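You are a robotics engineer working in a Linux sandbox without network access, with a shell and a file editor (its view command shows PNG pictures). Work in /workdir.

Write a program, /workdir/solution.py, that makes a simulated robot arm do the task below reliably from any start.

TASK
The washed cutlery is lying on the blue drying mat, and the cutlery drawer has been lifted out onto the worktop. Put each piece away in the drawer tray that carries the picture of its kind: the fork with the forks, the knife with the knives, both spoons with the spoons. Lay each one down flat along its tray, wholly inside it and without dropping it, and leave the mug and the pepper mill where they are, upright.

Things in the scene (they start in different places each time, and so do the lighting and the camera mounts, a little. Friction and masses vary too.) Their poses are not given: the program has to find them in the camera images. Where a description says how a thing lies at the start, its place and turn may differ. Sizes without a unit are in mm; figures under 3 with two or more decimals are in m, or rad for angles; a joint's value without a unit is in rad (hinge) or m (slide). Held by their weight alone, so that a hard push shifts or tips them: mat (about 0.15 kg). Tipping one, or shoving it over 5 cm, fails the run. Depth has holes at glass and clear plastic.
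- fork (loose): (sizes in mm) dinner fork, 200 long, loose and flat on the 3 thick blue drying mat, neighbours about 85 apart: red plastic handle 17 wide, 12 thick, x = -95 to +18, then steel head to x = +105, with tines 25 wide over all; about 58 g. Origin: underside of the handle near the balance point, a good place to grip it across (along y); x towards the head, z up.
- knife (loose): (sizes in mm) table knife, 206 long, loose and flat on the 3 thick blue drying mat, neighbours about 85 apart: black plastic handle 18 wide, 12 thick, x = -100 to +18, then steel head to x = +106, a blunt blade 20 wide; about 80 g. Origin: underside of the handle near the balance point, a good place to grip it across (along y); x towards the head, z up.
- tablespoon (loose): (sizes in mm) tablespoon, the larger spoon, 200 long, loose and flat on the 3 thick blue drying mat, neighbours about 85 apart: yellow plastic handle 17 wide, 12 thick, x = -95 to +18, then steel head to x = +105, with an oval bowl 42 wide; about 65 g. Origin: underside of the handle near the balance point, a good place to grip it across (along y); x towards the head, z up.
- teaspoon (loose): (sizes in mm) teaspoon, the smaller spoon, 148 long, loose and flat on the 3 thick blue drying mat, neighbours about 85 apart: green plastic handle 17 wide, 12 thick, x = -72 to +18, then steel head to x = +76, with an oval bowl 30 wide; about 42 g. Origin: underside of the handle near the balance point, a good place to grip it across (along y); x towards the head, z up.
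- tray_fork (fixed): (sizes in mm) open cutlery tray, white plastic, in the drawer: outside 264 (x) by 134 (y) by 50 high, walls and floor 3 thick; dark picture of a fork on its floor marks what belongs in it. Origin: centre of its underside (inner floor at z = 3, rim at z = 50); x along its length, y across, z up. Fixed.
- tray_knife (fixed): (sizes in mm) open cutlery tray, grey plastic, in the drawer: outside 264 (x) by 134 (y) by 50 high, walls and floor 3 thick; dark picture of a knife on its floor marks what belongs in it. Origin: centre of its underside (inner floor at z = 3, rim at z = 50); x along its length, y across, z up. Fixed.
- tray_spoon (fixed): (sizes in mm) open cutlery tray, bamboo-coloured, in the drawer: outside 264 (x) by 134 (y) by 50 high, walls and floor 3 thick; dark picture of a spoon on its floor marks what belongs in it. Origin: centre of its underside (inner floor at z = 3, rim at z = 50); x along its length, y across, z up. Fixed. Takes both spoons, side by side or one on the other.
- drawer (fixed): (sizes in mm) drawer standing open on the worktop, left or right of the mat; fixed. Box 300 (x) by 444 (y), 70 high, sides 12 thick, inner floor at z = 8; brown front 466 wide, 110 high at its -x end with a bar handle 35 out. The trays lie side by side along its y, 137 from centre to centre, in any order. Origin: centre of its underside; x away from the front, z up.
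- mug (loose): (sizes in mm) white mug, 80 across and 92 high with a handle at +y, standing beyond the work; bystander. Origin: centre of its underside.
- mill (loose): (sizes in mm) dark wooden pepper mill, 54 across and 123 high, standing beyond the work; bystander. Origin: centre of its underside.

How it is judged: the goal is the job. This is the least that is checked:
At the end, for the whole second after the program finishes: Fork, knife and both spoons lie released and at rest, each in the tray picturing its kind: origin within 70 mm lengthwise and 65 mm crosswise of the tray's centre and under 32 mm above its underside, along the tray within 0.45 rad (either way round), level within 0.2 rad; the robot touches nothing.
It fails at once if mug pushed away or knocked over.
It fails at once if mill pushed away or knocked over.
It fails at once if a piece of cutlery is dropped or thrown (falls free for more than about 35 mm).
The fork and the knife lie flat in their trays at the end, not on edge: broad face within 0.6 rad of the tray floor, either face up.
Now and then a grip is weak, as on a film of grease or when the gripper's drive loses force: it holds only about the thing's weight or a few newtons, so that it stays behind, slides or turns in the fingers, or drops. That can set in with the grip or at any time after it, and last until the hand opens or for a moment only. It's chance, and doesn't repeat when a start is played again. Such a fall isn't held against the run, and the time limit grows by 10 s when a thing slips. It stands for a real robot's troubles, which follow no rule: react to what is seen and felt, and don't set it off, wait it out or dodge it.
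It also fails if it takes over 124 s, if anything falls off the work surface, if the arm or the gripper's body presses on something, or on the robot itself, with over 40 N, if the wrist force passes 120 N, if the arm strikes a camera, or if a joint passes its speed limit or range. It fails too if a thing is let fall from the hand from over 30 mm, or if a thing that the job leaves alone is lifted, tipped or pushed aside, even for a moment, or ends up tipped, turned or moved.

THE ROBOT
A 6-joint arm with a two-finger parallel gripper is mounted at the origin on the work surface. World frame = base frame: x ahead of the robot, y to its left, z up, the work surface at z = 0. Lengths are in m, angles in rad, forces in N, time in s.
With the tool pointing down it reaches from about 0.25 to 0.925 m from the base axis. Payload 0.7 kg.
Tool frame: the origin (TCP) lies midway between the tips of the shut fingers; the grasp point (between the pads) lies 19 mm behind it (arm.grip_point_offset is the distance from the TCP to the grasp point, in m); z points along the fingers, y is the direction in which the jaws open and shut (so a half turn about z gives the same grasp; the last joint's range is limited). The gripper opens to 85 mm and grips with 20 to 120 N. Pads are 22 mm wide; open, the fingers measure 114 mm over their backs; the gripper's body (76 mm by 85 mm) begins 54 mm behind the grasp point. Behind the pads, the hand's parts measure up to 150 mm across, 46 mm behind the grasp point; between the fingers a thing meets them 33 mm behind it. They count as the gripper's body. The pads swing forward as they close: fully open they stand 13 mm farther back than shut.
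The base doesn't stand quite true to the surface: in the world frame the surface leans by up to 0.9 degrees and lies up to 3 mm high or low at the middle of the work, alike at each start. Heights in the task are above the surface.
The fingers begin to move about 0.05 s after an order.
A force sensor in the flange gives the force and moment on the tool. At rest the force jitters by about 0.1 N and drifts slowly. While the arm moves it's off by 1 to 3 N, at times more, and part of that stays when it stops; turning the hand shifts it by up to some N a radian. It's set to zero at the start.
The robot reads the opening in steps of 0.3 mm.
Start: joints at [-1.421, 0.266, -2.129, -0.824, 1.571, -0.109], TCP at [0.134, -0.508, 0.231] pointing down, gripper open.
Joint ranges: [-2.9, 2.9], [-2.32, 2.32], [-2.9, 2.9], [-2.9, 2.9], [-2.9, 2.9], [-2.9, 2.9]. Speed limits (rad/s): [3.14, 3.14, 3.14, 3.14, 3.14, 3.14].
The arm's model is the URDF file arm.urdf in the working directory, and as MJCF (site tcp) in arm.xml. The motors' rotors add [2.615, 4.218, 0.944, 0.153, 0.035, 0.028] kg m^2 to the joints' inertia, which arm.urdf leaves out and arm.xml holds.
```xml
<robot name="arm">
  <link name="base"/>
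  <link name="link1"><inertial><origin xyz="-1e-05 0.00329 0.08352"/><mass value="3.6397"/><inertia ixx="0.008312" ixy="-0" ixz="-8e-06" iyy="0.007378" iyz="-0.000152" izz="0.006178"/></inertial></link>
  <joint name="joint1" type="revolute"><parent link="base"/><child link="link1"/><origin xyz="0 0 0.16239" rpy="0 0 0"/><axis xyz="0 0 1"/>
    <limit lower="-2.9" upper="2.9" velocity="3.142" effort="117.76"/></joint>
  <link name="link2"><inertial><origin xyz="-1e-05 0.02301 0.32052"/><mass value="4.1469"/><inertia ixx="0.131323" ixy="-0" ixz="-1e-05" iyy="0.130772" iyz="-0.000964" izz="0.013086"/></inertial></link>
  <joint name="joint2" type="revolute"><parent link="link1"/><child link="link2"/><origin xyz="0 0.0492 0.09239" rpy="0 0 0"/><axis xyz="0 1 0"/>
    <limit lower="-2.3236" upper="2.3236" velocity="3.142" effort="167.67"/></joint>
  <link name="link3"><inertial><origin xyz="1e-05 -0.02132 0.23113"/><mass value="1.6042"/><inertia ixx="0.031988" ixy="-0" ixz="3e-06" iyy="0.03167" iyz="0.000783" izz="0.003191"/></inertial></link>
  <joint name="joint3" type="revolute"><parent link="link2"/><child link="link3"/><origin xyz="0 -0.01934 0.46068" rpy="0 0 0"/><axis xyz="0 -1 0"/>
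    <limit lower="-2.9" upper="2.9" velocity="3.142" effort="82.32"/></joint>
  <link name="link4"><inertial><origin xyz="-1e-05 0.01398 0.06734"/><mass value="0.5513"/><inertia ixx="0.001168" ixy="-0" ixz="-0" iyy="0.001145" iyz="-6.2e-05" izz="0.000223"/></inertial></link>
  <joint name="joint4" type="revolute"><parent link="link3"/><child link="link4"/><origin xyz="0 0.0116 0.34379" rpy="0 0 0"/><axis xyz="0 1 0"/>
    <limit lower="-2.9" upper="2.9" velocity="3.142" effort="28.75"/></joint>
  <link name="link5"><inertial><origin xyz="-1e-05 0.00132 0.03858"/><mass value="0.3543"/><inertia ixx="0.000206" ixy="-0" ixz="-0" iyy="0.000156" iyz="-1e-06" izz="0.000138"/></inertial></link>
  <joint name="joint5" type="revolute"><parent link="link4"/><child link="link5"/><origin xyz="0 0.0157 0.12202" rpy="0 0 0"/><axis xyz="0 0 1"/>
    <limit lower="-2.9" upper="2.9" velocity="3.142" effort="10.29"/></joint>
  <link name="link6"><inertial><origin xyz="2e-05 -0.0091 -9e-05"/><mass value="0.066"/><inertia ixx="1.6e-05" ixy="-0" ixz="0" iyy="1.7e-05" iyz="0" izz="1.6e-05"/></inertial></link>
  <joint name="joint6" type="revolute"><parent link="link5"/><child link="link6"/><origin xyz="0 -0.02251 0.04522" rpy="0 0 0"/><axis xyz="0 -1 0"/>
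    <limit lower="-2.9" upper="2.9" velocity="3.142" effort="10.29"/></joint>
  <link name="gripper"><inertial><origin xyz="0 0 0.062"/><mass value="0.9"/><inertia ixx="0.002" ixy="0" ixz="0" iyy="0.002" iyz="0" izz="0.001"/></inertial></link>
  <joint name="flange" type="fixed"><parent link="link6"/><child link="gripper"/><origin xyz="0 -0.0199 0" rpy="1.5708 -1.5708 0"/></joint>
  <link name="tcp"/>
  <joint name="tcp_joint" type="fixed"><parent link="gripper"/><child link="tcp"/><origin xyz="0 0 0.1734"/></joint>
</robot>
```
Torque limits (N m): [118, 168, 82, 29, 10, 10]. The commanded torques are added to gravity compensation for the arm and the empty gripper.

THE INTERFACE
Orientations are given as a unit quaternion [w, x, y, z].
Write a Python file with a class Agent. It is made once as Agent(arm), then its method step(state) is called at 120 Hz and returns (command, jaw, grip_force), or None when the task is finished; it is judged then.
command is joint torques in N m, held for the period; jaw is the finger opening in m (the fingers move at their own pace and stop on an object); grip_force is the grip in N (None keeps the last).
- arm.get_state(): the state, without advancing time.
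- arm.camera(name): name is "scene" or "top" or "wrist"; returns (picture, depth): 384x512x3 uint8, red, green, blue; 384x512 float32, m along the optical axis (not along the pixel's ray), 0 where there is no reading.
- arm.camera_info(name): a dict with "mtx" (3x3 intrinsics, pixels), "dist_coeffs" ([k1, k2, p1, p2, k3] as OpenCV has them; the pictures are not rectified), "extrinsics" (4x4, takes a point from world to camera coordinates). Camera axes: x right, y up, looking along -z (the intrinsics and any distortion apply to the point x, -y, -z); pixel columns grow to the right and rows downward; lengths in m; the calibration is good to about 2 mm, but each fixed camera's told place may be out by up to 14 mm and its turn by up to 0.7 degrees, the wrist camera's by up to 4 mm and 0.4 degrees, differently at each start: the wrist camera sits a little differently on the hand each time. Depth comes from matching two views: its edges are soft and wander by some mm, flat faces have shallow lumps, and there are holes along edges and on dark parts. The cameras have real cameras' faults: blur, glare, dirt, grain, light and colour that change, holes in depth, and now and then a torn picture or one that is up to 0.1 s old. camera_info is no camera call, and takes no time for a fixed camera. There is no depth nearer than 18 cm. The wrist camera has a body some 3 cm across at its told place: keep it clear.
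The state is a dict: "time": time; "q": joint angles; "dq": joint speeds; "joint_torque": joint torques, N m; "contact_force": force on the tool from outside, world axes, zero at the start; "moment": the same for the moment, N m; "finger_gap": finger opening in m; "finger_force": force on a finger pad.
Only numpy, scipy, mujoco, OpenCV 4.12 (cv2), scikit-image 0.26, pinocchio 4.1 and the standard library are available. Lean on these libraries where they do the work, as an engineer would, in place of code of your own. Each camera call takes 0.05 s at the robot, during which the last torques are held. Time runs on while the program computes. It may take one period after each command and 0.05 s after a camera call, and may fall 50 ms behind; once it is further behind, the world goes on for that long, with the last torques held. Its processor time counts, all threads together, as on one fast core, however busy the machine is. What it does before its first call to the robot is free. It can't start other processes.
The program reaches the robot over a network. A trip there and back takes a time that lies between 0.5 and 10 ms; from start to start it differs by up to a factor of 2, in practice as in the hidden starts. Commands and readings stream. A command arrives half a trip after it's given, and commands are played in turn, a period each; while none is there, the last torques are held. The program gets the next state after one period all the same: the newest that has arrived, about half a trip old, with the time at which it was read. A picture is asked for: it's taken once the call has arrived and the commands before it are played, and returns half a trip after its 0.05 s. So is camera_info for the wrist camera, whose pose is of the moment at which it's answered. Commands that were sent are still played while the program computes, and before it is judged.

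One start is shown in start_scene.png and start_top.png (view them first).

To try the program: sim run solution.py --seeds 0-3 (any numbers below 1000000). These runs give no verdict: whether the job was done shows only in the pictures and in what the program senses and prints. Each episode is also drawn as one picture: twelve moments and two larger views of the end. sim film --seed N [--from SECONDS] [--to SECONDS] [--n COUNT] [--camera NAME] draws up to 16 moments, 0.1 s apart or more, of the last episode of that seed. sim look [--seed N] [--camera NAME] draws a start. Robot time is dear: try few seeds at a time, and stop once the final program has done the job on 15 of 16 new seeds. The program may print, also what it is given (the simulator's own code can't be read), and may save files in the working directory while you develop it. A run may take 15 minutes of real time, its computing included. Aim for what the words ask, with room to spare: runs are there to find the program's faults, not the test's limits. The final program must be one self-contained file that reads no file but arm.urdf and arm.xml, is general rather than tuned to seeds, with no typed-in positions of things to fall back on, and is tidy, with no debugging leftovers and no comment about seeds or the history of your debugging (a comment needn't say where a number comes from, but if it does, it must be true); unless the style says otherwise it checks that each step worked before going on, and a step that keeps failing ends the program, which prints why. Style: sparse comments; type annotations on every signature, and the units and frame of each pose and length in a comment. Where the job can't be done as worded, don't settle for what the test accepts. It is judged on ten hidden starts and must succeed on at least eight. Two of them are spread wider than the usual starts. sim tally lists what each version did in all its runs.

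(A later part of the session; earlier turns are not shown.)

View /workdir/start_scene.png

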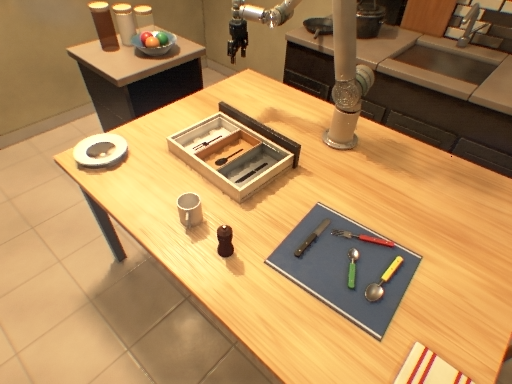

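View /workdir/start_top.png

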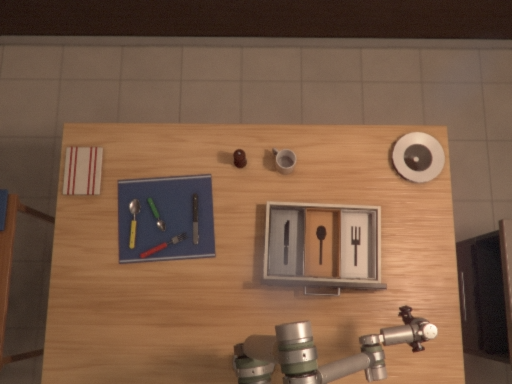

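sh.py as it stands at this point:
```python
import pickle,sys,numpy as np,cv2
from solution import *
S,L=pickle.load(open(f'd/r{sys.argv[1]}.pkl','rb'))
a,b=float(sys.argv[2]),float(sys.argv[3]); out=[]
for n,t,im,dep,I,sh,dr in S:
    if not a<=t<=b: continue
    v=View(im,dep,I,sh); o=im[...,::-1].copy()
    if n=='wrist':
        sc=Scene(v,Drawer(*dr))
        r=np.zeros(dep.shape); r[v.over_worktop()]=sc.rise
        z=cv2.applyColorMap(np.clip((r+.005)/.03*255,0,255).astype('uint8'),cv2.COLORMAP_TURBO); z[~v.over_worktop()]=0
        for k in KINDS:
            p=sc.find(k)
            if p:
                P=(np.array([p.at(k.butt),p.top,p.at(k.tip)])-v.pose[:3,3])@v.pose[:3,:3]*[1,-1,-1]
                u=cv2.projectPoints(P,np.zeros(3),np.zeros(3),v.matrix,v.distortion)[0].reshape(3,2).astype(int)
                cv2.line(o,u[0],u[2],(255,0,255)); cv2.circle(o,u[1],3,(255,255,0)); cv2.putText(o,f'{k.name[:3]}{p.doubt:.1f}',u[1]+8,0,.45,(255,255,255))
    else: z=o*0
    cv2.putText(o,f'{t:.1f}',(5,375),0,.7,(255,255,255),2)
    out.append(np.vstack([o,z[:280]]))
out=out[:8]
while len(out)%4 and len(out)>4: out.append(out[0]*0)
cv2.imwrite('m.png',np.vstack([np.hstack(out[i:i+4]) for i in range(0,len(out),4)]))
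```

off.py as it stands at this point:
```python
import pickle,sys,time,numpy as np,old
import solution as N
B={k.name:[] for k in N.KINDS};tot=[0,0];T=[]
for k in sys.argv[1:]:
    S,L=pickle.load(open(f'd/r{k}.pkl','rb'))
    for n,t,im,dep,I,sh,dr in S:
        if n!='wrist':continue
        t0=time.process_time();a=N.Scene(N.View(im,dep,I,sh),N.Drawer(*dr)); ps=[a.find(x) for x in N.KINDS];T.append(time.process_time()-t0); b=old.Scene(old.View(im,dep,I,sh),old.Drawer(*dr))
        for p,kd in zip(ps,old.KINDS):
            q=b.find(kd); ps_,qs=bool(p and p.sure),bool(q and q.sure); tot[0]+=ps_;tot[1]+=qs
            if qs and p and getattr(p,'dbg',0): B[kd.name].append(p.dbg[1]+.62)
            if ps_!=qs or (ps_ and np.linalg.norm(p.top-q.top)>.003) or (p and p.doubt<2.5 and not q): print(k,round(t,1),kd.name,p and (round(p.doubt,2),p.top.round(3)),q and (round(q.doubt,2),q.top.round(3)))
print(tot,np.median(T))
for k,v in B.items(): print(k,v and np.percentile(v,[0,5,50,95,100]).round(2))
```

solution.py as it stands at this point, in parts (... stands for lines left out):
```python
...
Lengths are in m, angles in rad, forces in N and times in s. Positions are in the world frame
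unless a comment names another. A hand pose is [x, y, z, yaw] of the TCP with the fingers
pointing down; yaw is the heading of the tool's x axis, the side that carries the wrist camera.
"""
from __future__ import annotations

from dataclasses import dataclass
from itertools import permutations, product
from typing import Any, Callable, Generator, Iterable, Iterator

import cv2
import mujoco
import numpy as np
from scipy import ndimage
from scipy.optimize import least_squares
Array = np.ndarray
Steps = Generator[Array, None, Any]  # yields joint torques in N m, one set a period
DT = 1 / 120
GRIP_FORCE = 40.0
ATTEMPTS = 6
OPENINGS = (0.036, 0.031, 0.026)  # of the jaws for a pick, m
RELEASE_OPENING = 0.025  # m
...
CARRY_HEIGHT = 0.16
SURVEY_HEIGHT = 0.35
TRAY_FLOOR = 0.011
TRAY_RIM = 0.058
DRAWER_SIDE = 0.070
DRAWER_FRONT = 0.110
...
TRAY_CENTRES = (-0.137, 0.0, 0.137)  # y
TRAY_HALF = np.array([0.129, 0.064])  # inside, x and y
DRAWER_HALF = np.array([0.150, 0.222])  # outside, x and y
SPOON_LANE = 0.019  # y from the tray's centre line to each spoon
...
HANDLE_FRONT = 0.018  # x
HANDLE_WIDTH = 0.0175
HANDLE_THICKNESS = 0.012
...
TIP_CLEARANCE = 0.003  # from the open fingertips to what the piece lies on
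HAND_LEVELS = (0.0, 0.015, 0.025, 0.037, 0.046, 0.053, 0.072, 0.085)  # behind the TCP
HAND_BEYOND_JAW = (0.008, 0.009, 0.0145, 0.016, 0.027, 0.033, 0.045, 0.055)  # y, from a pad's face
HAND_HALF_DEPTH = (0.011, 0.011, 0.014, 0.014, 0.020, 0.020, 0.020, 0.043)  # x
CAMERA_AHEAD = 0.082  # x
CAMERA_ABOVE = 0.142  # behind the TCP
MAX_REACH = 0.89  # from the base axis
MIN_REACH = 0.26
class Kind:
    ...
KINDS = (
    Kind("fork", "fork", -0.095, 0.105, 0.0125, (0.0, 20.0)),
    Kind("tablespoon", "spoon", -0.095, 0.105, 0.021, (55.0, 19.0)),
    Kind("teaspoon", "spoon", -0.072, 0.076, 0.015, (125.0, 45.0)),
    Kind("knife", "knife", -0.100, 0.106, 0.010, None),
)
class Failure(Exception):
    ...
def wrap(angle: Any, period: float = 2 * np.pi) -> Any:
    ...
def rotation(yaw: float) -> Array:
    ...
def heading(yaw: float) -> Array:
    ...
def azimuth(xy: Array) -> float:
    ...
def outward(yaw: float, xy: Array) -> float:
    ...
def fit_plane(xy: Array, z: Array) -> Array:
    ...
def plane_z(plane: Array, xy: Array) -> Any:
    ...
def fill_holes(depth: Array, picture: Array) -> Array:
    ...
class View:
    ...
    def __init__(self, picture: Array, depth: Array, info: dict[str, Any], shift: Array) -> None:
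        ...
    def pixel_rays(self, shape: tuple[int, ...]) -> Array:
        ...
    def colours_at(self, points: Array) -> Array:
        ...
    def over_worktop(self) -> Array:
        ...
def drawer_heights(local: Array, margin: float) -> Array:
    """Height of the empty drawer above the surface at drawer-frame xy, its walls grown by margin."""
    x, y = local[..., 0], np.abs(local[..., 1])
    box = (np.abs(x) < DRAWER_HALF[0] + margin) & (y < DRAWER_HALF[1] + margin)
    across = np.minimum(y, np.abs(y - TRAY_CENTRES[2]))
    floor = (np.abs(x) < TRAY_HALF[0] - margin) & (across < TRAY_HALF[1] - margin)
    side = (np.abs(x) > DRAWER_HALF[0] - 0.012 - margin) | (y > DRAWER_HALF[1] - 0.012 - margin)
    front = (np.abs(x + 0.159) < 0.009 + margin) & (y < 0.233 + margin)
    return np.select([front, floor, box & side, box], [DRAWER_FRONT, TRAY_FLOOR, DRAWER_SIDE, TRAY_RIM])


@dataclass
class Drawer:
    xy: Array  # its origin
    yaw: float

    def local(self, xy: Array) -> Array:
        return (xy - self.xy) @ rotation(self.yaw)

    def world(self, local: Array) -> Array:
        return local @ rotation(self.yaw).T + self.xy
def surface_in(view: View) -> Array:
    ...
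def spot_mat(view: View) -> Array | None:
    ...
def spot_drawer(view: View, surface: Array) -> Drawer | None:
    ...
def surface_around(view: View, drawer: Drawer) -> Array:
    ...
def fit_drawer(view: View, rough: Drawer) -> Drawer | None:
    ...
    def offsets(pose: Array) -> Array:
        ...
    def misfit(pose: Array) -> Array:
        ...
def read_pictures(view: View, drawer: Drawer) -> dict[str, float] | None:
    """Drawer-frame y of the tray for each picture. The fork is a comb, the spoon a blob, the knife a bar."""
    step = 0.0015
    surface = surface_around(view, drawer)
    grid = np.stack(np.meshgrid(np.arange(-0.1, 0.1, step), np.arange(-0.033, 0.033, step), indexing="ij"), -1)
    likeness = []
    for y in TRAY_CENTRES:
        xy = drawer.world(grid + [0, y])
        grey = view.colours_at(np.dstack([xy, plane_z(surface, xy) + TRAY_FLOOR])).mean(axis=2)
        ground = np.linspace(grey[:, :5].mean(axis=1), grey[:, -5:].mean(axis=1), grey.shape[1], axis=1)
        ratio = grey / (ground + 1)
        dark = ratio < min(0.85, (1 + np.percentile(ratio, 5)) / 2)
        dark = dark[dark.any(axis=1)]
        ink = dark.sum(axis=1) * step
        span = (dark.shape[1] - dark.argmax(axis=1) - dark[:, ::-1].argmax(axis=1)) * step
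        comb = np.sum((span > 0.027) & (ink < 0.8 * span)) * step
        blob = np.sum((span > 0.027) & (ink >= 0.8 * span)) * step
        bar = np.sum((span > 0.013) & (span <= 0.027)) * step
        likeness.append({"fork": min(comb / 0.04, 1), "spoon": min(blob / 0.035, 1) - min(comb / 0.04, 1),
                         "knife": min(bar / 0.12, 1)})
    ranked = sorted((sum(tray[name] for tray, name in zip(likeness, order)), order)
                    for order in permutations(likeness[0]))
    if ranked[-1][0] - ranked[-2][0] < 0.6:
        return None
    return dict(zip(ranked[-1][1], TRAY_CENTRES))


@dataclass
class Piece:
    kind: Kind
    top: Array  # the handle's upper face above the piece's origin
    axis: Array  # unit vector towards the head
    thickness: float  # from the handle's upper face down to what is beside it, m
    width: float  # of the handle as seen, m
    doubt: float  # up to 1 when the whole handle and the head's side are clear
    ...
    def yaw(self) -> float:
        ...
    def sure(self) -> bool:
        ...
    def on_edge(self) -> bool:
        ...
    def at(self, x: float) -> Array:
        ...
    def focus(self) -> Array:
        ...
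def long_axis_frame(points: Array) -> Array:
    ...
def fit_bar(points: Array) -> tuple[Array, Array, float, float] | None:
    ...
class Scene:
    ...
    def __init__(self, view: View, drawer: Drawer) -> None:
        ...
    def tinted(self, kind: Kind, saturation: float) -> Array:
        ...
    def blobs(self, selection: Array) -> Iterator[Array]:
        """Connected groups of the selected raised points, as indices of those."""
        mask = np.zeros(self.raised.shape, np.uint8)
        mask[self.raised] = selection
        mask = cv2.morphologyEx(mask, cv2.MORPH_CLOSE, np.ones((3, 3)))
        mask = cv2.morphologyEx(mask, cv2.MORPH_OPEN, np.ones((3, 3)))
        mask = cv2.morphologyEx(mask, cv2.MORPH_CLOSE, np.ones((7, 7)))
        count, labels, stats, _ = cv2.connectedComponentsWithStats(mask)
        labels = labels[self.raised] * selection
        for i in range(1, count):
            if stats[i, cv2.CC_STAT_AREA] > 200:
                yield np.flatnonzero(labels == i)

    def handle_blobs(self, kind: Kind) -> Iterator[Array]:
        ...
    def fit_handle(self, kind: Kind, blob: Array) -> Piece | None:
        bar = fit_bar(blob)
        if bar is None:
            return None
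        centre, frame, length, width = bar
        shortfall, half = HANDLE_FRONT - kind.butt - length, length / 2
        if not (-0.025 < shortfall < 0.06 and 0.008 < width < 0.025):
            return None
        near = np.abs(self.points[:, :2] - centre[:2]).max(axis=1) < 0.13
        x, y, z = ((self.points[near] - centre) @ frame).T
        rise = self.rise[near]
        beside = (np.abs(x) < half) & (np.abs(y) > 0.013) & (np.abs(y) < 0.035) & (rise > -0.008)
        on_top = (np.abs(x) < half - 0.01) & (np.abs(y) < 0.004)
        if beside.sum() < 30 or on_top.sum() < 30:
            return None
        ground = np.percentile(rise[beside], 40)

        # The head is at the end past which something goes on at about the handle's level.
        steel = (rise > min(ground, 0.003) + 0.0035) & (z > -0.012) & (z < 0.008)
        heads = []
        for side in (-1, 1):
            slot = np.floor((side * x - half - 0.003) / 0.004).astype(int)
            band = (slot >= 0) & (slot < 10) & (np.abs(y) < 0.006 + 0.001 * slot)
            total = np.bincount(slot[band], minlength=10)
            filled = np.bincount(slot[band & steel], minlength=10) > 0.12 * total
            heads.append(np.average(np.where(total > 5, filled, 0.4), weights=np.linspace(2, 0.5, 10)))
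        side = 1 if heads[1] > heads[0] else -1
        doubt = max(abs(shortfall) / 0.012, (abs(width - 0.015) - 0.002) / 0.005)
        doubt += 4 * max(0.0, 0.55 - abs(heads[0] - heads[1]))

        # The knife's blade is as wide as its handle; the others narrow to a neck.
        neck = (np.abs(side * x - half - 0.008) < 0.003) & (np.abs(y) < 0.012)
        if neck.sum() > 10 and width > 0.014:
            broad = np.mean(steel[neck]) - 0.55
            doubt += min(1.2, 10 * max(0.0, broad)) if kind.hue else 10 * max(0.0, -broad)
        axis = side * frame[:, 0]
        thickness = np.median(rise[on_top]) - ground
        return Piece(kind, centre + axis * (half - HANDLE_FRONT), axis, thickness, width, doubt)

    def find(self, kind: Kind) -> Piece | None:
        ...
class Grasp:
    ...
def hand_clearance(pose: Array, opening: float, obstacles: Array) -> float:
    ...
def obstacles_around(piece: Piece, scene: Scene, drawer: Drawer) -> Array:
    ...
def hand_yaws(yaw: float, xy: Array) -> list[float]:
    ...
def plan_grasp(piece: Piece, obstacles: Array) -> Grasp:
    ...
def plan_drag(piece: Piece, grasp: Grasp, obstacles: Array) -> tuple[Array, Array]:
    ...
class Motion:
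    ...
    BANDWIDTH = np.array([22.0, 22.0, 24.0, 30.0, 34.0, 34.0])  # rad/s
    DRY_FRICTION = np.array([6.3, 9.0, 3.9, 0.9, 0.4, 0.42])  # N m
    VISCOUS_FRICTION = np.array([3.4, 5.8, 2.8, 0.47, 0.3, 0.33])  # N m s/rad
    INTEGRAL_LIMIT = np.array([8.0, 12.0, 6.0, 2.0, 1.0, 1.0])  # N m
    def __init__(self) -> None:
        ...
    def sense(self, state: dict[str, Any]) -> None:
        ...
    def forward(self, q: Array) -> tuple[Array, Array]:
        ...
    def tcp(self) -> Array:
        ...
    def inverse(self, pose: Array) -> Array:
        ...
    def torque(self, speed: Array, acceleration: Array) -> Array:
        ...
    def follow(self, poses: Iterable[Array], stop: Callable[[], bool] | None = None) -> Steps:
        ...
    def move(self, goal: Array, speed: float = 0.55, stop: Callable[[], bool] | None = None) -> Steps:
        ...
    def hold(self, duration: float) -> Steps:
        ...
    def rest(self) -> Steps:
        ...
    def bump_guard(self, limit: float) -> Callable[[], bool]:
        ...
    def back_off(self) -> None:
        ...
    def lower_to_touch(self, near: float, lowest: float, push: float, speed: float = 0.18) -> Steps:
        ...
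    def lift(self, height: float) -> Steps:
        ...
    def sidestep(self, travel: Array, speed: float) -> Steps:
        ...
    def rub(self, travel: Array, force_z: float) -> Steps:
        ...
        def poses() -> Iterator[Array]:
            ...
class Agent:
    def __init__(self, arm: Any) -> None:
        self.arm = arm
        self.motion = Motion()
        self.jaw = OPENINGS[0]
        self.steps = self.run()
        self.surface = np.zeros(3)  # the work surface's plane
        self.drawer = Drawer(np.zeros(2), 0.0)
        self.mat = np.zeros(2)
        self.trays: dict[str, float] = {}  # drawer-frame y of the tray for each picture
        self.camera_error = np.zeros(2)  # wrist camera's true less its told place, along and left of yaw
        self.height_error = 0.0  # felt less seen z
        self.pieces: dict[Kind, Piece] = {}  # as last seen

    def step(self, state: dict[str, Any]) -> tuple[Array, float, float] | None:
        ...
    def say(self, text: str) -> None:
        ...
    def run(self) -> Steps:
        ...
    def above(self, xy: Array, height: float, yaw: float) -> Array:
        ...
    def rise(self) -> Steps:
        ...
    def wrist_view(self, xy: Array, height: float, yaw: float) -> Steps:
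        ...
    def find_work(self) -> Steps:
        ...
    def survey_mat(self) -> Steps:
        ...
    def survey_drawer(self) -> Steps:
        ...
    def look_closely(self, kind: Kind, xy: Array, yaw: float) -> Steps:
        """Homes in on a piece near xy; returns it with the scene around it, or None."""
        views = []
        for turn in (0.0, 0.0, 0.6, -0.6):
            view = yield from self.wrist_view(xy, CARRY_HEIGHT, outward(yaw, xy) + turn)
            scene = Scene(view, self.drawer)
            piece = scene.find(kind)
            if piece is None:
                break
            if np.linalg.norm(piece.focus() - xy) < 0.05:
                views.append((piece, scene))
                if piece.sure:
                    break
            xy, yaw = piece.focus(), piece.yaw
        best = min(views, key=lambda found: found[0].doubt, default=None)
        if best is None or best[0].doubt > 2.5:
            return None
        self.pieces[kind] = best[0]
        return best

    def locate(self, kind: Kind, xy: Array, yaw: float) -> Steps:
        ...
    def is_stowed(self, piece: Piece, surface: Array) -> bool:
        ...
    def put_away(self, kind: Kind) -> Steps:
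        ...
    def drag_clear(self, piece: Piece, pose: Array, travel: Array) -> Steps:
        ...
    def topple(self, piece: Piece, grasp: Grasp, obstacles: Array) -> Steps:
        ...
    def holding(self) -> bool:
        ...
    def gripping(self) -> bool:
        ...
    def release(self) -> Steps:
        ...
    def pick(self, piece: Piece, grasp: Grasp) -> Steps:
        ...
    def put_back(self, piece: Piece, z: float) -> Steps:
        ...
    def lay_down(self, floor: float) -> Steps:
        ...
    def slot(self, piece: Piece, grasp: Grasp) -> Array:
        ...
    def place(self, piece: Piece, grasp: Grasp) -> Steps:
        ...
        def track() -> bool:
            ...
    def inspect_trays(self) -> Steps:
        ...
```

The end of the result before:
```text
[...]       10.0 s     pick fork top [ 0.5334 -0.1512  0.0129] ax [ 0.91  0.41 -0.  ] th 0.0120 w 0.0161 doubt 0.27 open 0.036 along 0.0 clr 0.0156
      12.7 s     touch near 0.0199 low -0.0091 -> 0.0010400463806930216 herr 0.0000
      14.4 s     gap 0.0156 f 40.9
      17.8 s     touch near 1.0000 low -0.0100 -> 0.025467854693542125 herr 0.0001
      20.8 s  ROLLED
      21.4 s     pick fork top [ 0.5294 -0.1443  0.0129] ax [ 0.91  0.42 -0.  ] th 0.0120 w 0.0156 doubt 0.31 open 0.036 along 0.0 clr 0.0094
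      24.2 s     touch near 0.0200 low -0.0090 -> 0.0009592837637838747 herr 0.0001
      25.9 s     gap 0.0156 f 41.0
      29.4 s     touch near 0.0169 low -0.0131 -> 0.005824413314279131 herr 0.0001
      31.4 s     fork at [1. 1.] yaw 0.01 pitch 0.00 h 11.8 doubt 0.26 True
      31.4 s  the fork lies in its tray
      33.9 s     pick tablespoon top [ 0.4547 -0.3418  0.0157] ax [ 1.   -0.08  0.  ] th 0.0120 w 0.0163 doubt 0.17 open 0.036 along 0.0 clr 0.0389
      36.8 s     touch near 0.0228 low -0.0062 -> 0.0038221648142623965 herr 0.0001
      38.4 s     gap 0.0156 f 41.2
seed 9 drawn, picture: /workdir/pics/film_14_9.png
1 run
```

```bash
cd /workdir; python - <<'E'
import pickle,numpy as np
S,L=pickle.load(open(f'd/r12.pkl','rb'))
f=np.linalg.norm(L[:,8:11],axis=1); print(np.unique(L[f>14,0].round(1)))
s=open('inj2.txt').read()
s=s.replace("yield from s.motion.hold(.4); yield from s.rise();","yield from s.motion.hold(.4); m=s.motion; R=mujoco_R(m); yield from m.move(m.pose+np.r_[-.04*R[:,2],0],.1); yield from s.rise();")
s+='''
def mujoco_R(m):
    m.forward(m.q); return m.data.site_xmat[0].reshape(3,3).copy()
'''
open('inj2.txt','w').write(s)
E
python sh.py 12 20 24; (cat solution.py wrap.txt inj2.txt; echo "PITCH={};ROLL={'fork':1.22,'knife':1.22,'teaspoon':1.22}") > dbg.py; sim run dbg.py --seeds 9
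```

View /workdir/m.png

```text
[ 40.8  67.9  76.7  77.2 101.6 101.7 101.8 101.9 105.3]
seed 9: ran (93.51 s, 1.27 s of it while the program computed)
  peaks (forces smoothed over 0.04 s; joint_speed as a share of its limit): {'wrist_N': 9.27, 'joint_speed': 0.65}
  printed:
       7.9 s  trays from right to left: spoon, fork, knife
       9.9 s     pick fork top [ 0.533  -0.1511  0.0131] ax [ 0.91  0.4  -0.  ] th 0.0120 w 0.0162 doubt 0.28 open 0.036 along 0.0 clr 0.0158
      12.7 s     touch near 0.0201 low -0.0089 -> 0.001036192803389041 herr 0.0000
      14.3 s     gap 0.0156 f 41.2
      17.3 s     touch near 1.0000 low -0.0100 -> 0.03272664907902915 herr -0.0001
      21.0 s  ROLLED
      21.7 s     pick fork top [ 0.5286 -0.1409  0.0129] ax [ 0.91  0.42 -0.  ] th 0.0120 w 0.0163 doubt 0.30 open 0.036 along 0.0 clr 0.0066
      24.4 s     touch near 0.0198 low -0.0092 -> 0.0009503587690429527 herr -0.0001
      26.0 s     gap 0.0156 f 41.1
      29.5 s     touch near 0.0169 low -0.0131 -> 0.005895122032899713 herr 0.0001
      31.5 s     fork at [-0.  1.] yaw 0.01 pitch 0.00 h 11.7 doubt 0.33 True
      31.5 s  the fork lies in its tray
      34.0 s     pick tablespoon top [ 0.4523 -0.3412  0.0158] ax [ 1.   -0.09  0.  ] th 0.0120 w 0.0145 doubt 0.45 open 0.036 along 0.0 clr 0.0394
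      36.9 s     touch near 0.0229 low -0.0061 -> 0.0038149327805343247 herr 0.0001
      38.5 s     gap 0.0156 f 40.9
      42.3 s     touch near 0.0188 low -0.0112 -> 0.007491514394242449 herr -0.0000
      44.3 s     tablespoon at [ 2. 20.] yaw 0.00 pitch -0.00 h 11.6 doubt 0.40 True
      44.3 s  the tablespoon lies in its tray
      46.1 s     pick teaspoon top [ 0.4506 -0.2501  0.0142] ax [-0.94  0.34 -0.01] th 0.0119 w 0.0164 doubt 0.24 open 0.036 along 0.0 clr 0.0689
      48.8 s     touch near 0.0212 low -0.0078 -> 0.002543424011532458 herr -0.0000
      50.4 s     gap 0.0156 f 40.7
      53.5 s     touch near 1.0000 low -0.0100 -> 0.034117418683197474 herr 0.0003
      57.2 s  ROLLED
      57.7 s     pick teaspoon top [ 0.4545 -0.2401  0.0144] ax [-0.93  0.37 -0.01] th 0.0121 w 0.0165 doubt 0.23 open 0.036 along 0.0 clr 0.0613
      60.5 s     touch near 0.0217 low -0.0073 -> 0.0023703860382111586 herr 0.0003
      62.1 s     gap 0.0156 f 40.7
      65.5 s     touch near 0.0195 low -0.0105 -> 0.00800114069496724 herr 0.0000
      67.5 s     teaspoon at [ 18. -18.] yaw 0.01 pitch -0.00 h 11.4 doubt 0.32 True
      67.5 s  the teaspoon lies in its tray
      68.7 s     pick knife top [ 0.5006 -0.1038  0.0126] ax [0.97 0.25 0.  ] th 0.0122 w 0.0185 doubt 0.30 open 0.036 along 0.0 clr 1.0000
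      71.5 s     touch near 0.0196 low -0.0094 -> 0.00047992630448295825 herr 0.0000
      73.1 s     gap 0.0166 f 40.5
      76.1 s     touch near 1.0000 low -0.0100 -> 0.032304413624955106 herr -0.0001
      79.8 s  ROLLED
      80.5 s     pick knife top [ 0.4976 -0.0965  0.0124] ax [0.97 0.23 0.  ] th 0.0121 w 0.0176 doubt 0.26 open 0.036 along 0.0 clr 1.0000
      83.3 s     touch near 0.0193 low -0.0097 -> 0.00034254467474195693 herr -0.0001
      84.9 s     gap 0.0166 f 40.1
      88.7 s     touch near 0.0144 low -0.0156 -> 0.004007884409585494 herr -0.0001
      90.7 s     knife at [-1.  1.] yaw 0.04 pitch -0.00 h 11.7 doubt 0.21 True
      90.7 s  the knife lies in its tray
      91.8 s     fork at [-1. -1.] yaw -0.01 pitch 0.00 h 11.3 doubt 0.28 True
      91.8 s     tablespoon at [ 1. 19.] yaw 0.01 pitch -0.00 h 10.9 doubt 0.39 True
      91.8 s     teaspoon at [ 19. -19.] yaw 0.01 pitch 0.00 h 11.2 doubt 0.37 True
      91.8 s     knife at [0. 2.] yaw 0.03 pitch -0.00 h 11.3 doubt 0.51 True
      91.8 s  done: all four pieces were seen lying in their trays
    saved 13 camerr [-0.0003  0.0043]
seed 9 drawn, picture: /workdir/pics/film_15_9.png
1 run
```

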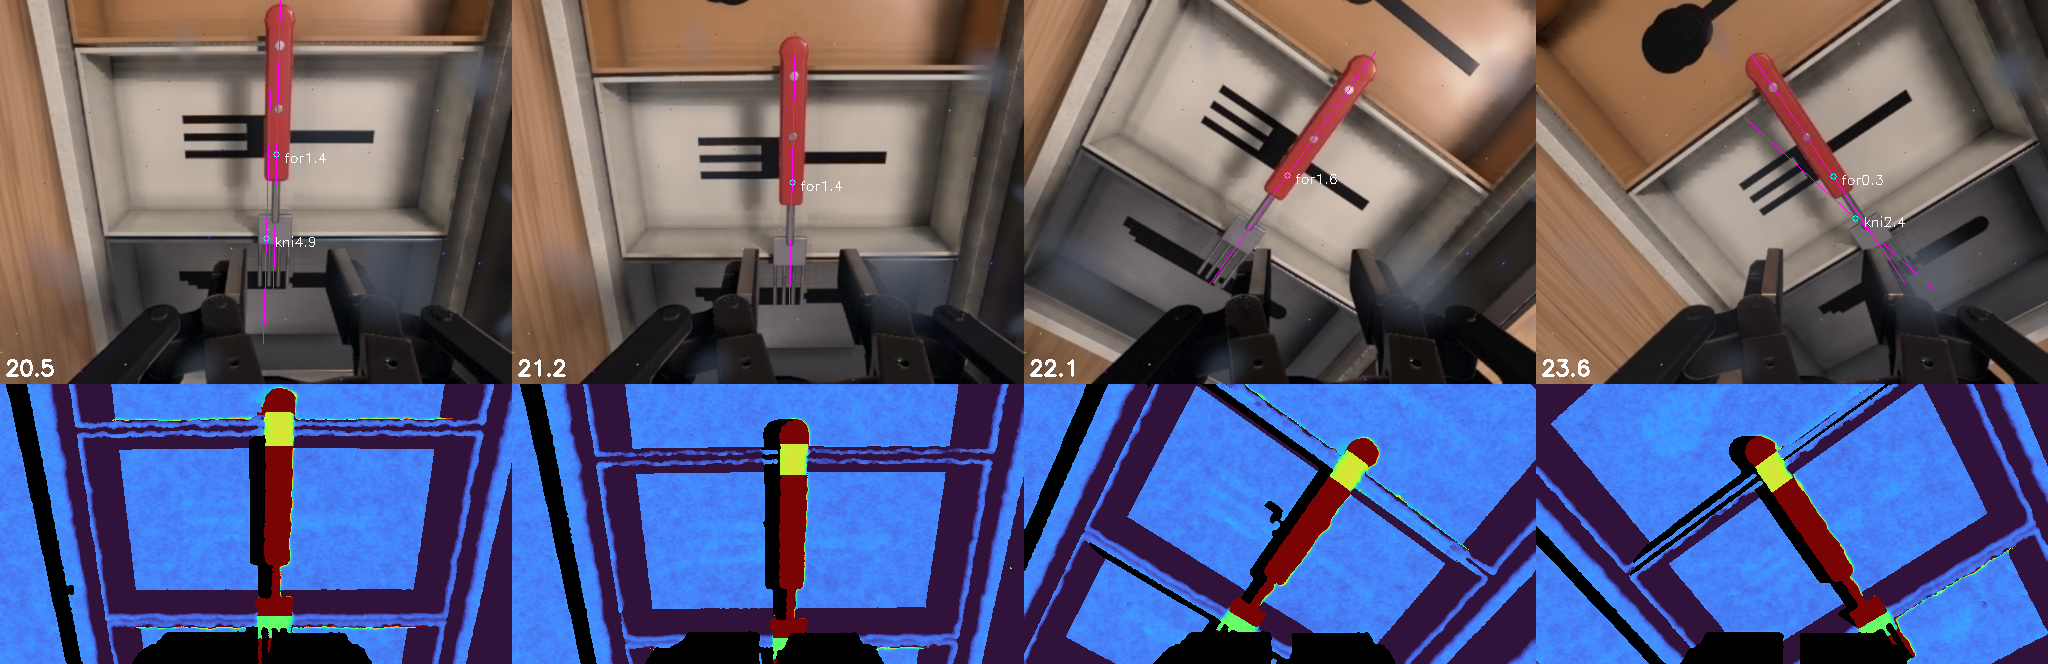

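```bash
cd /workdir; python - <<'E'
s=open('solution.py').read()
def rep(a,b):
    global s
    assert s.count(a)==1,(s.count(a),a); s=s.replace(a,b)
rep("""        neck = (np.abs(side * x - half - 0.008) < 0.003) & (np.abs(y) < 0.012)
        if neck.sum() > 10 and width > 0.014:
            broad = np.mean(steel[neck]) - 0.55
            doubt += min(1.2, 10 * max(0.0, broad)) if kind.hue else 10 * max(0.0, -broad)
""","""        neck = steel & (np.abs(side * x - half - 0.008) < 0.003) & (np.abs(y) < 0.012)
        if neck.sum() > 5 and width > 0.014:
            excess = (np.ptp(np.percentile(y[neck], [3, 97])) - 0.013) / 0.002
            doubt += np.clip(excess, 0, 1.2) if kind.hue else max(0.0, -excess)
""")
rep("""            if stats[i, cv2.CC_STAT_AREA] > 200:
                yield np.flatnonzero(labels == i)""","""            if stats[i, cv2.CC_STAT_AREA] > 200 and len(blob := np.flatnonzero(labels == i)) > 150:
                yield blob""")
rep('''        best = min(views, key=lambda found: found[0].doubt, default=None)
        if best is None or best[0].doubt > 2.5:''','''        best = min(views, key=lambda found: found[0].doubt, default=None)
        if best is None or best[0].doubt > 2.0:''')
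rep("    doubt: float  # up to 1 when the whole handle and the head's side are clear","    doubt: float  # at most 1 when the whole handle is seen and it is clear which end has the head")
rep("    top: Array  # the handle's upper face above the piece's origin","    top: Array  # the handle's upper face above the piece's origin, world, m")
rep("    xy: Array  # its origin\n    yaw: float\n","    xy: Array  # its origin, world, m\n    yaw: float  # heading of its x axis, world, rad\n")
rep("  # the work surface's plane\n","  # the work surface's plane, as fit_plane gives it\n")
rep("self.mat = np.zeros(2)","self.mat = np.zeros(2)  # its centre, world xy, m")
rep("tray for each picture\n        self.cam","tray for each picture, m\n        self.cam")
rep("# wrist camera's true less its told place, along and left of yaw","# wrist camera's true less told place, along and left of yaw, m")
rep("# felt less seen z","# felt less seen world z, m")
rep("from itertools import permutations, product","from itertools import permutations, product")
open('solution.py','w').write(s)
E
OMP_NUM_THREADS=1 python off.py 10 11 12 13 | tail -40; sed -n '/^class Agent/,$p' solution.py; awk 'length>120' solution.py
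cat > inj4.txt <<'E'

class _M: edge=1
_oe=Piece.on_edge.fget
Piece.on_edge=property(lambda p:_oe(p) or (p.kind.name=='fork' and _M.edge>0))
_E=Agent
class Agent(_E):
    n=0
    def topple(s,*a):
        _M.edge=0; return (yield from super().topple(*a))
    def gripping(s):
        s.n+=1; return s.n!=2 and super().gripping()
    def locate(s,k,xy,yaw):
        if k.name=='teaspoon' and not hasattr(s,'x'): s.x=1; xy=np.array([.3,0.]) if 1 else xy
        return (yield from super().locate(k,xy,yaw))
E
cat solution.py wrap.txt inj4.txt > dbg.py; sim run dbg.py --seeds 11 | grep -v touch
```

```text
10 3.8 tablespoon (np.float64(2.24), array([0.466, 0.482, 0.008])) (np.float64(0.89), array([0.467, 0.482, 0.007]))
12 3.6 tablespoon (np.float64(2.81), array([0.475, 0.149, 0.007])) (np.float64(0.77), array([0.475, 0.149, 0.007]))
12 7.0 tablespoon (np.float64(1.68), array([0.485, 0.15 , 0.007])) (np.float64(0.9), array([0.481, 0.147, 0.007]))
12 63.3 knife (np.float64(2.7), array([ 0.408, -0.076,  0.009])) (np.float64(0.83), array([ 0.428, -0.074,  0.008]))
12 96.1 fork (np.float64(2.42), array([ 0.454, -0.309,  0.024])) (np.float64(0.26), array([ 0.426, -0.312,  0.027]))
12 96.1 knife (np.float64(1.65), array([ 0.415, -0.309,  0.035])) (np.float64(0.5), array([ 0.416, -0.309,  0.035]))
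12 98.8 teaspoon (np.float64(0.14), array([ 0.408, -0.465,  0.026])) (np.float64(5.11), array([ 0.408, -0.465,  0.026]))
13 57.7 knife (np.float64(0.44), array([ 0.5  , -0.103,  0.012])) (np.float64(0.37), array([ 0.5  , -0.107,  0.012]))
13 67.5 fork (np.float64(0.51), array([0.532, 0.304, 0.014])) (np.float64(0.85), array([0.525, 0.301, 0.014]))
13 91.8 knife (np.float64(0.51), array([0.528, 0.441, 0.011])) (np.float64(0.35), array([0.528, 0.438, 0.012]))
[134, 139] 0.2857097344999975
fork []
tablespoon []
teaspoon []
knife []
class Agent:
    def __init__(self, arm: Any) -> None:
        self.arm = arm
        self.motion = Motion()
        self.jaw = OPENINGS[0]
        self.steps = self.run()
        self.surface = np.zeros(3)  # the work surface's plane, as fit_plane gives it
        self.drawer = Drawer(np.zeros(2), 0.0)
        self.mat = np.zeros(2)  # its centre, world xy, m
        self.trays: dict[str, float] = {}  # drawer-frame y of the tray for each picture, m
        self.camera_error = np.zeros(2)  # wrist camera's true less told place, along and left of yaw, m
        self.height_error = 0.0  # felt less seen world z, m
        self.pieces: dict[Kind, Piece] = {}  # as last seen

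    def step(self, state: dict[str, Any]) -> tuple[Array, float, float] | None:
        self.motion.sense(state)
        torque = next(self.steps, None)
        return None if torque is None else (torque, self.jaw, GRIP_FORCE)

    def say(self, text: str) -> None:
        print(f"{self.motion.state['time']:6.1f} s  {text}")

    def run(self) -> Steps:
        try:
            yield from self.find_work()
            yield from self.survey_mat()
            yield from self.survey_drawer()
            pending = list(KINDS)
            for _ in range(3):
                for kind in pending:
                    yield from self.put_away(kind)
                pending = yield from self.inspect_trays()
                if not pending:
                    self.say("done: all four pieces were seen lying in their trays")
                    break
            else:
                raise Failure(f"the {pending[0].name} keeps failing the last check")
        except Failure as failure:
            self.say(f"giving up: {failure}")
        yield from self.motion.hold(0.2)

    def above(self, xy: Array, height: float, yaw: float) -> Array:
        return np.r_[xy, plane_z(self.surface, xy) + height, yaw]

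    def rise(self) -> Steps:
        climb = plane_z(self.surface, self.motion.pose[:2]) + CARRY_HEIGHT - self.motion.pose[2]
        if climb > 0.02:
            yield from self.motion.lift(climb)

    def wrist_view(self, xy: Array, height: float, yaw: float) -> Steps:
        """Takes a wrist picture centred on xy, with the TCP at a height above the surface."""
        xy = xy - (CAMERA_AHEAD - 0.16 * (height + CAMERA_ABOVE)) * heading(yaw)
        xy = xy * np.clip(np.hypot(*xy), MIN_REACH, MAX_REACH - 0.15 * (height - CARRY_HEIGHT)) / np.hypot(*xy)
        yield from self.rise()
        yield from self.motion.move(self.above(xy, height, yaw))
        yield from self.motion.rest()
        picture, depth = self.arm.camera("wrist")
        return View(picture, depth, self.arm.camera_info("wrist"), rotation(yaw) @ self.camera_error)

    def find_work(self) -> Steps:
        for name in ("top", "top", "scene", "top", "scene"):
            yield from self.motion.rest()
            view = View(*self.arm.camera(name), self.arm.camera_info(name), np.zeros(2))
            self.surface = surface_in(view)
            mat, drawer = spot_mat(view), spot_drawer(view, self.surface)
            if mat is not None and drawer:
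                self.mat, self.drawer = mat, drawer
                return
        raise Failure("the fixed cameras do not show the mat and the drawer")

    def survey_mat(self) -> Steps:
        """Finds the pieces from opposite headings; the difference gives the wrist camera's offset."""
        sightings: dict[Kind, list[tuple[Array, Array]]] = {kind: [] for kind in KINDS}
        for turn in (-np.pi / 2, np.pi / 2, 0.0, -2.3, 2.3):
            yaw = azimuth(self.mat) + turn
            scene = Scene((yield from self.wrist_view(self.mat, SURVEY_HEIGHT, yaw)), self.drawer)
            self.surface = scene.surface
            for kind in KINDS:
                piece = scene.find(kind)
                if piece is None or np.linalg.norm(piece.top[:2] - self.mat) > 0.25:
                    continue
                if piece.top[2] - plane_z(scene.surface, piece.top[:2]) > 0.022:
                    continue
                if kind not in self.pieces or piece.doubt < self.pieces[kind].doubt:
                    self.pieces[kind] = piece
                if piece.sure:
                    sightings[kind].append((rotation(yaw), piece.at(kind.butt / 2)[:2]))
            errors = [np.linalg.solve(seen[0][0] - turned, place - seen[0][1])
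                      for seen in sightings.values() for turned, place in seen[1:]]
            errors = [error for error in errors if np.hypot(*error) < 0.012]
            if len(errors) >= 2:
                self.camera_error = np.median(errors, axis=0)
                return
        raise Failure("the cutlery on the mat cannot be made out")

    def survey_drawer(self) -> Steps:
        for attempt in range(ATTEMPTS):
            yaw = self.drawer.yaw + 0.15 * attempt * (-1) ** attempt
            view = yield from self.wrist_view(self.drawer.xy, SURVEY_HEIGHT, yaw)
            drawer = fit_drawer(view, self.drawer)
            trays = drawer and read_pictures(view, drawer)
            self.drawer = drawer or self.drawer
            if trays:
                self.trays = trays
                self.surface = surface_around(view, drawer)
                self.say(f"trays from right to left: {', '.join(trays)}")
                return
        raise Failure("the trays and their pictures cannot be made out")

    def look_closely(self, kind: Kind, xy: Array, yaw: float) -> Steps:
        """Homes in on a piece near xy; returns it with the scene around it, or None."""
        views = []
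        for turn in (0.0, 0.0, 0.6, -0.6):
            view = yield from self.wrist_view(xy, CARRY_HEIGHT, outward(yaw, xy) + turn)
            scene = Scene(view, self.drawer)
            piece = scene.find(kind)
            if piece is None:
                break
            if np.linalg.norm(piece.focus() - xy) < 0.05:
                views.append((piece, scene))
                if piece.sure:
                    break
            xy, yaw = piece.focus(), piece.yaw
        best = min(views, key=lambda found: found[0].doubt, default=None)
        if best is None or best[0].doubt > 2.0:
            return None
        self.pieces[kind] = best[0]
        return best

    def locate(self, kind: Kind, xy: Array, yaw: float) -> Steps:
        """Finds a piece near xy or, failing that, anywhere around; returns it with its scene."""
        found = yield from self.look_closely(kind, xy, yaw)
        if found:
            return found
        self.say(f"searching for the {kind.name}")
        between = (self.mat + self.drawer.xy) / 2
        places = [xy, between, self.drawer.xy, self.mat, xy - 0.2 * heading(azimuth(xy)),
                  xy + 0.2 * heading(azimuth(xy))]
        for turn, place in product((0.0, 1.3), places):
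            view = yield from self.wrist_view(place, SURVEY_HEIGHT, azimuth(place) + turn)
            piece = Scene(view, self.drawer).find(kind)
            if piece and (found := (yield from self.look_closely(kind, piece.focus(), piece.yaw))):
                return found
        raise Failure(f"the {kind.name} is nowhere to be seen")

    def is_stowed(self, piece: Piece, surface: Array) -> bool:
        kind = piece.kind
        ends = self.drawer.local(np.array([piece.at(kind.butt)[:2], piece.at(kind.tip)[:2]]))
        ends = np.abs(ends - [0, self.trays[kind.picture]])
        height = piece.top[2] - plane_z(surface, piece.top[:2]) - TRAY_FLOOR
        allowed = HANDLE_THICKNESS + (0.014 if kind.picture == "spoon" else 0.004)
        return bool((ends < TRAY_HALF + 0.003).all() and height < allowed and abs(piece.axis[2]) < 0.15
                    and abs(wrap(piece.yaw - self.drawer.yaw, np.pi)) < 0.3 and not piece.on_edge)

    def put_away(self, kind: Kind) -> Steps:
        last = self.pieces.get(kind)
        xy, yaw = (last.focus(), last.yaw) if last else (self.mat, azimuth(self.mat))
        room_needed = -0.001  # hand clearance below which the piece is dragged clear first, m
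        topples_left = 2
        for attempt in range(ATTEMPTS + 1):
            piece, scene = yield from self.locate(kind, xy, yaw)
            if self.is_stowed(piece, scene.surface):
                self.say(f"the {kind.name} lies in its tray")
                return
            if attempt == ATTEMPTS:
                break
            xy, yaw = piece.focus(), piece.yaw
            obstacles = obstacles_around(piece, scene, self.drawer)
            grasp = plan_grasp(piece, obstacles)
            if grasp.clearance < room_needed:
                yield from self.drag_clear(piece, *plan_drag(piece, grasp, obstacles))
                room_needed = -0.02
            elif topples_left and piece.on_edge:
                yield from self.topple(piece, grasp, obstacles)
                topples_left -= 1
            elif (yield from self.pick(piece, grasp)):
                xy = yield from self.place(piece, grasp)
                yaw, room_needed, topples_left = self.motion.pose[3], -0.001, 2
            else:
                room_needed = 0.003
            self.jaw = OPENINGS[0]
        raise Failure(f"the {kind.name} is not in its tray after {ATTEMPTS} tries")

    def drag_clear(self, piece: Piece, pose: Array, travel: Array) -> Steps:
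        """Draws a piece that the fingers cannot straddle into the open with their tips."""
        self.say(f"dragging the {piece.kind.name} into the open")
        motion, top = self.motion, pose[2] + self.height_error
        self.jaw = 0.0
        yield from motion.move(self.above(pose[:2], CARRY_HEIGHT - 0.02, pose[3]))
        yield from motion.hold(0.1)
        tare = motion.force[2]
        touch = yield from motion.lower_to_touch(top + 0.008, top - 0.008, 3.0, 0.09)
        if touch is not None and touch < top + 0.006:
            yield from motion.rub(travel, tare + 4.0)
        yield from self.rise()

    def topple(self, piece: Piece, grasp: Grasp, obstacles: Array) -> Steps:
        """Tips a piece that stands on edge by brushing a fingertip across its top."""
        self.say(f"tipping the {piece.kind.name} off its edge")
        motion = self.motion
        self.jaw = OPENINGS[-1]
        pose = np.r_[piece.at(grasp.along) - [0, 0, 0.004], grasp.pose[3]]
        across = np.r_[heading(pose[3] + np.pi / 2), 0, 0] * (self.jaw / 2 + 0.01)
        travel = max((across, -across), key=lambda way: hand_clearance(pose + way, self.jaw, obstacles))
        yield from motion.move(self.above(pose[:2], CARRY_HEIGHT - 0.02, pose[3]))
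        level = pose[2] + self.height_error
        if (yield from motion.lower_to_touch(level + 0.008, level, 4.0, 0.09)) is None:
            yield from motion.sidestep(travel[:2], 0.15)
        yield from self.rise()

    def holding(self) -> bool:
        return self.motion.state["finger_gap"] > 0.003

    def gripping(self) -> bool:
        state = self.motion.state
        return 0.008 < state["finger_gap"] < 0.024 and state["finger_force"] > GRIP_FORCE / 3

    def release(self) -> Steps:
        self.jaw = max(RELEASE_OPENING, self.motion.state["finger_gap"] + 0.006)
        yield from self.motion.hold(0.35)
        yield from self.motion.lift(0.015)
        yield from self.rise()

    def pick(self, piece: Piece, grasp: Grasp) -> Steps:
        """Grips and lifts a piece; returns whether it is in the hand."""
        motion, name = self.motion, piece.kind.name
        self.jaw = grasp.opening
        yield from motion.move(self.above(grasp.pose[:2], CARRY_HEIGHT - 0.02, grasp.pose[3]))
        underside = grasp.pose[2] + self.height_error
        supported = piece.thickness < HANDLE_THICKNESS + 0.003 and abs(piece.axis[2]) < 0.1
        touch = yield from motion.lower_to_touch(underside + 0.019, underside - (0.01 if supported else 0.001),
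                                                 4.0, 0.18 if grasp.clearance > 0.004 else 0.07)
        if touch is not None:
            if touch > underside + 0.009:
                self.say(f"the fingers were stopped above the {name}")
                yield from self.rise()
                return False
            if supported:
                self.height_error = touch - grasp.pose[2]
            yield from motion.lift(TIP_CLEARANCE)
        gripped_at = motion.pose[2]
        self.jaw = 0.0
        yield from motion.hold(0.45)
        if not self.gripping():
            self.say(f"no firm grip on the {name}")
            yield from self.release()
            return False
        yield from self.rise()
        if self.gripping():
            return True
        self.say(f"the grip on the {name} gave way")
        if self.holding():
            yield from self.put_back(piece, gripped_at)
        return False

    def put_back(self, piece: Piece, z: float) -> Steps:
        """Lays the held piece down under the hand, where it was gripped at world z."""
        if not (yield from self.lay_down(z)):
            raise Failure(f"the {piece.kind.name} cannot be laid down")

    def lay_down(self, floor: float) -> Steps:
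        """Lowers the held piece onto world z floor and lets go; returns False if it is stuck too high for that."""
        motion = self.motion
        yield from motion.lower_to_touch(floor + 0.015, floor - 0.015, 5.0)
        # A piece that has turned in the fingers lands on one end; pressing and rocking lays it flat.
        for rock in (0.0, 0.012, -0.024, 0.024, -0.012):
            if motion.pose[2] < floor + (0.016 if rock else 0.007) or not self.holding():
                break
            yield from motion.lift(0.001)
            if rock:
                yield from motion.sidestep(rock * heading(motion.pose[3]), 0.05)
            yield from motion.lower_to_touch(floor + 0.015, floor - 0.015, 11.0, 0.05)
        if self.holding() and motion.pose[2] > floor + 0.022:
            yield from self.rise()
            return False
        yield from self.release()
        return True

    def slot(self, piece: Piece, grasp: Grasp) -> Array:
        """Hand pose above the tray at which the held piece lies lengthwise in its place."""
        kind = piece.kind
        centre = np.array([0.0, self.trays[kind.picture]])
        head = np.sign(heading(grasp.pose[3]) @ piece.axis[:2])
        centre[0] = head * (grasp.along - (kind.butt + kind.tip) / 2)
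        if kind.picture == "spoon":
            mate = next((other for key, other in self.pieces.items() if key.picture == "spoon" and key != kind), None)
            offset = self.drawer.local(mate.top[:2]) - [0, centre[1]] if mate else TRAY_HALF
            if (np.abs(offset) < TRAY_HALF).all():
                centre[1] -= np.copysign(SPOON_LANE, offset[1])
            else:
                centre[1] -= np.copysign(SPOON_LANE, centre[1])
            # The two bowls are staggered by setting the shorter spoon back.
            centre[0] -= head * 0.6 * (KINDS[1].tip - kind.tip)
        return self.above(self.drawer.world(centre), CARRY_HEIGHT, self.drawer.yaw)

    def place(self, piece: Piece, grasp: Grasp) -> Steps:
        """Carries the held piece to its tray and lays it down; returns the world xy at which it left the hand."""
        motion, name = self.motion, piece.kind.name
        goal = self.slot(piece, grasp)
        held_until = motion.pose

        def track() -> bool:
            nonlocal held_until
            if self.holding():
                held_until = motion.pose
            return False

        yield from motion.move(goal, stop=track)
        if not self.holding():
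            self.say(f"the {name} slipped out of the hand")
            return held_until[:2]
        if not (yield from self.lay_down(plane_z(self.surface, goal[:2]) + TRAY_FLOOR + self.height_error)):
            self.say(f"the {name} does not go down into its tray")
            yield from motion.move(self.above(grasp.pose[:2], CARRY_HEIGHT, grasp.pose[3]))
            yield from self.put_back(piece, grasp.pose[2] + self.height_error)
        head = np.sign(heading(grasp.pose[3]) @ piece.axis[:2])
        return motion.pose[:2] + head * (piece.kind.butt / 5 - grasp.along) * heading(motion.pose[3])

    def inspect_trays(self) -> Steps:
        """Returns the kinds that are not seen lying in their trays."""
        view = yield from self.wrist_view(self.drawer.xy, SURVEY_HEIGHT - 0.06, self.drawer.yaw)
        scene = Scene(view, self.drawer)
        pending = []
        for kind in KINDS:
            piece, surface = scene.find(kind), scene.surface
            if not (piece and piece.sure and self.is_stowed(piece, surface)):
                last = self.pieces[kind]
                piece, close = yield from self.locate(kind, last.focus(), last.yaw)
                if not self.is_stowed(piece, close.surface):
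                    pending.append(kind)
        return pending
seed 11: ran (77.78 s, 1.21 s of it while the program computed)
  peaks (forces smoothed over 0.04 s; joint_speed as a share of its limit): {'wrist_N': 8.5, 'joint_speed': 0.82}
  printed:
       9.1 s  trays from right to left: fork, knife, spoon
      11.1 s  tipping the fork off its edge
      16.2 s     pick fork top [0.5117 0.1002 0.0078] ax [ 0.91 -0.42  0.  ] th 0.0118 w 0.0162 doubt 0.29 open 0.036 along 0.0 clr 0.0281
      20.5 s  the grip on the fork gave way
      24.2 s     gap 0.0251 f 0.0
      24.8 s     pick fork top [0.5128 0.1016 0.0082] ax [ 0.91 -0.42  0.01] th 0.0121 w 0.0157 doubt 0.38 open 0.036 along 0.0 clr 0.0265
      29.1 s     gap 0.0156 f 41.0
      35.2 s     fork at [0. 2.] yaw 0.00 pitch 0.00 h 12.0 doubt 0.15 True
      35.2 s  the fork lies in its tray
      38.5 s     pick tablespoon top [0.5756 0.3493 0.0046] ax [ 0.73 -0.68  0.01] th 0.0121 w 0.0165 doubt 0.20 open 0.036 along 0.0 clr 0.0488
      42.9 s     gap 0.0156 f 41.6
      48.9 s     tablespoon at [ -0. -18.] yaw -0.01 pitch 0.01 h 11.9 doubt 0.33 True
      48.9 s  the tablespoon lies in its tray
      50.0 s  searching for the teaspoon
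      53.4 s     pick teaspoon top [0.5191 0.199  0.0068] ax [ 0.68  0.73 -0.01] th 0.0121 w 0.0157 doubt 0.15 open 0.036 along 0.0 clr 0.0774
      57.6 s     gap 0.0156 f 41.5
      63.0 s     teaspoon at [-19.  20.] yaw 0.00 pitch 0.01 h 11.9 doubt 0.32 True
      63.0 s  the teaspoon lies in its tray
      64.7 s     pick knife top [0.3966 0.2639 0.006 ] ax [ 0.38  0.93 -0.01] th 0.0121 w 0.0182 doubt 0.23 open 0.036 along 0.0 clr 1.0000
      69.0 s     gap 0.0166 f 39.7
      75.1 s     knife at [-4.  2.] yaw 0.00 pitch -0.00 h 11.5 doubt 0.42 True
      75.1 s  the knife lies in its tray
      76.0 s     fork at [0. 1.] yaw 0.02 pitch 0.00 h 11.4 doubt 0.35 True
      76.0 s     tablespoon at [ -1. -19.] yaw 0.01 pitch 0.00 h 11.7 doubt 0.47 True
      76.0 s     teaspoon at [-18.  20.] yaw 0.01 pitch -0.00 h 11.2 doubt 0.32 True
      76.0 s     knife at [-5.  0.] yaw -0.01 pitch -0.01 h 11.5 doubt 0.51 True
      76.0 s  done: all four pieces were seen lying in their trays
    saved 14 camerr [0.0043 0.0053]
seed 11 drawn, picture: /workdir/pics/film_16_11.png
1 run
```

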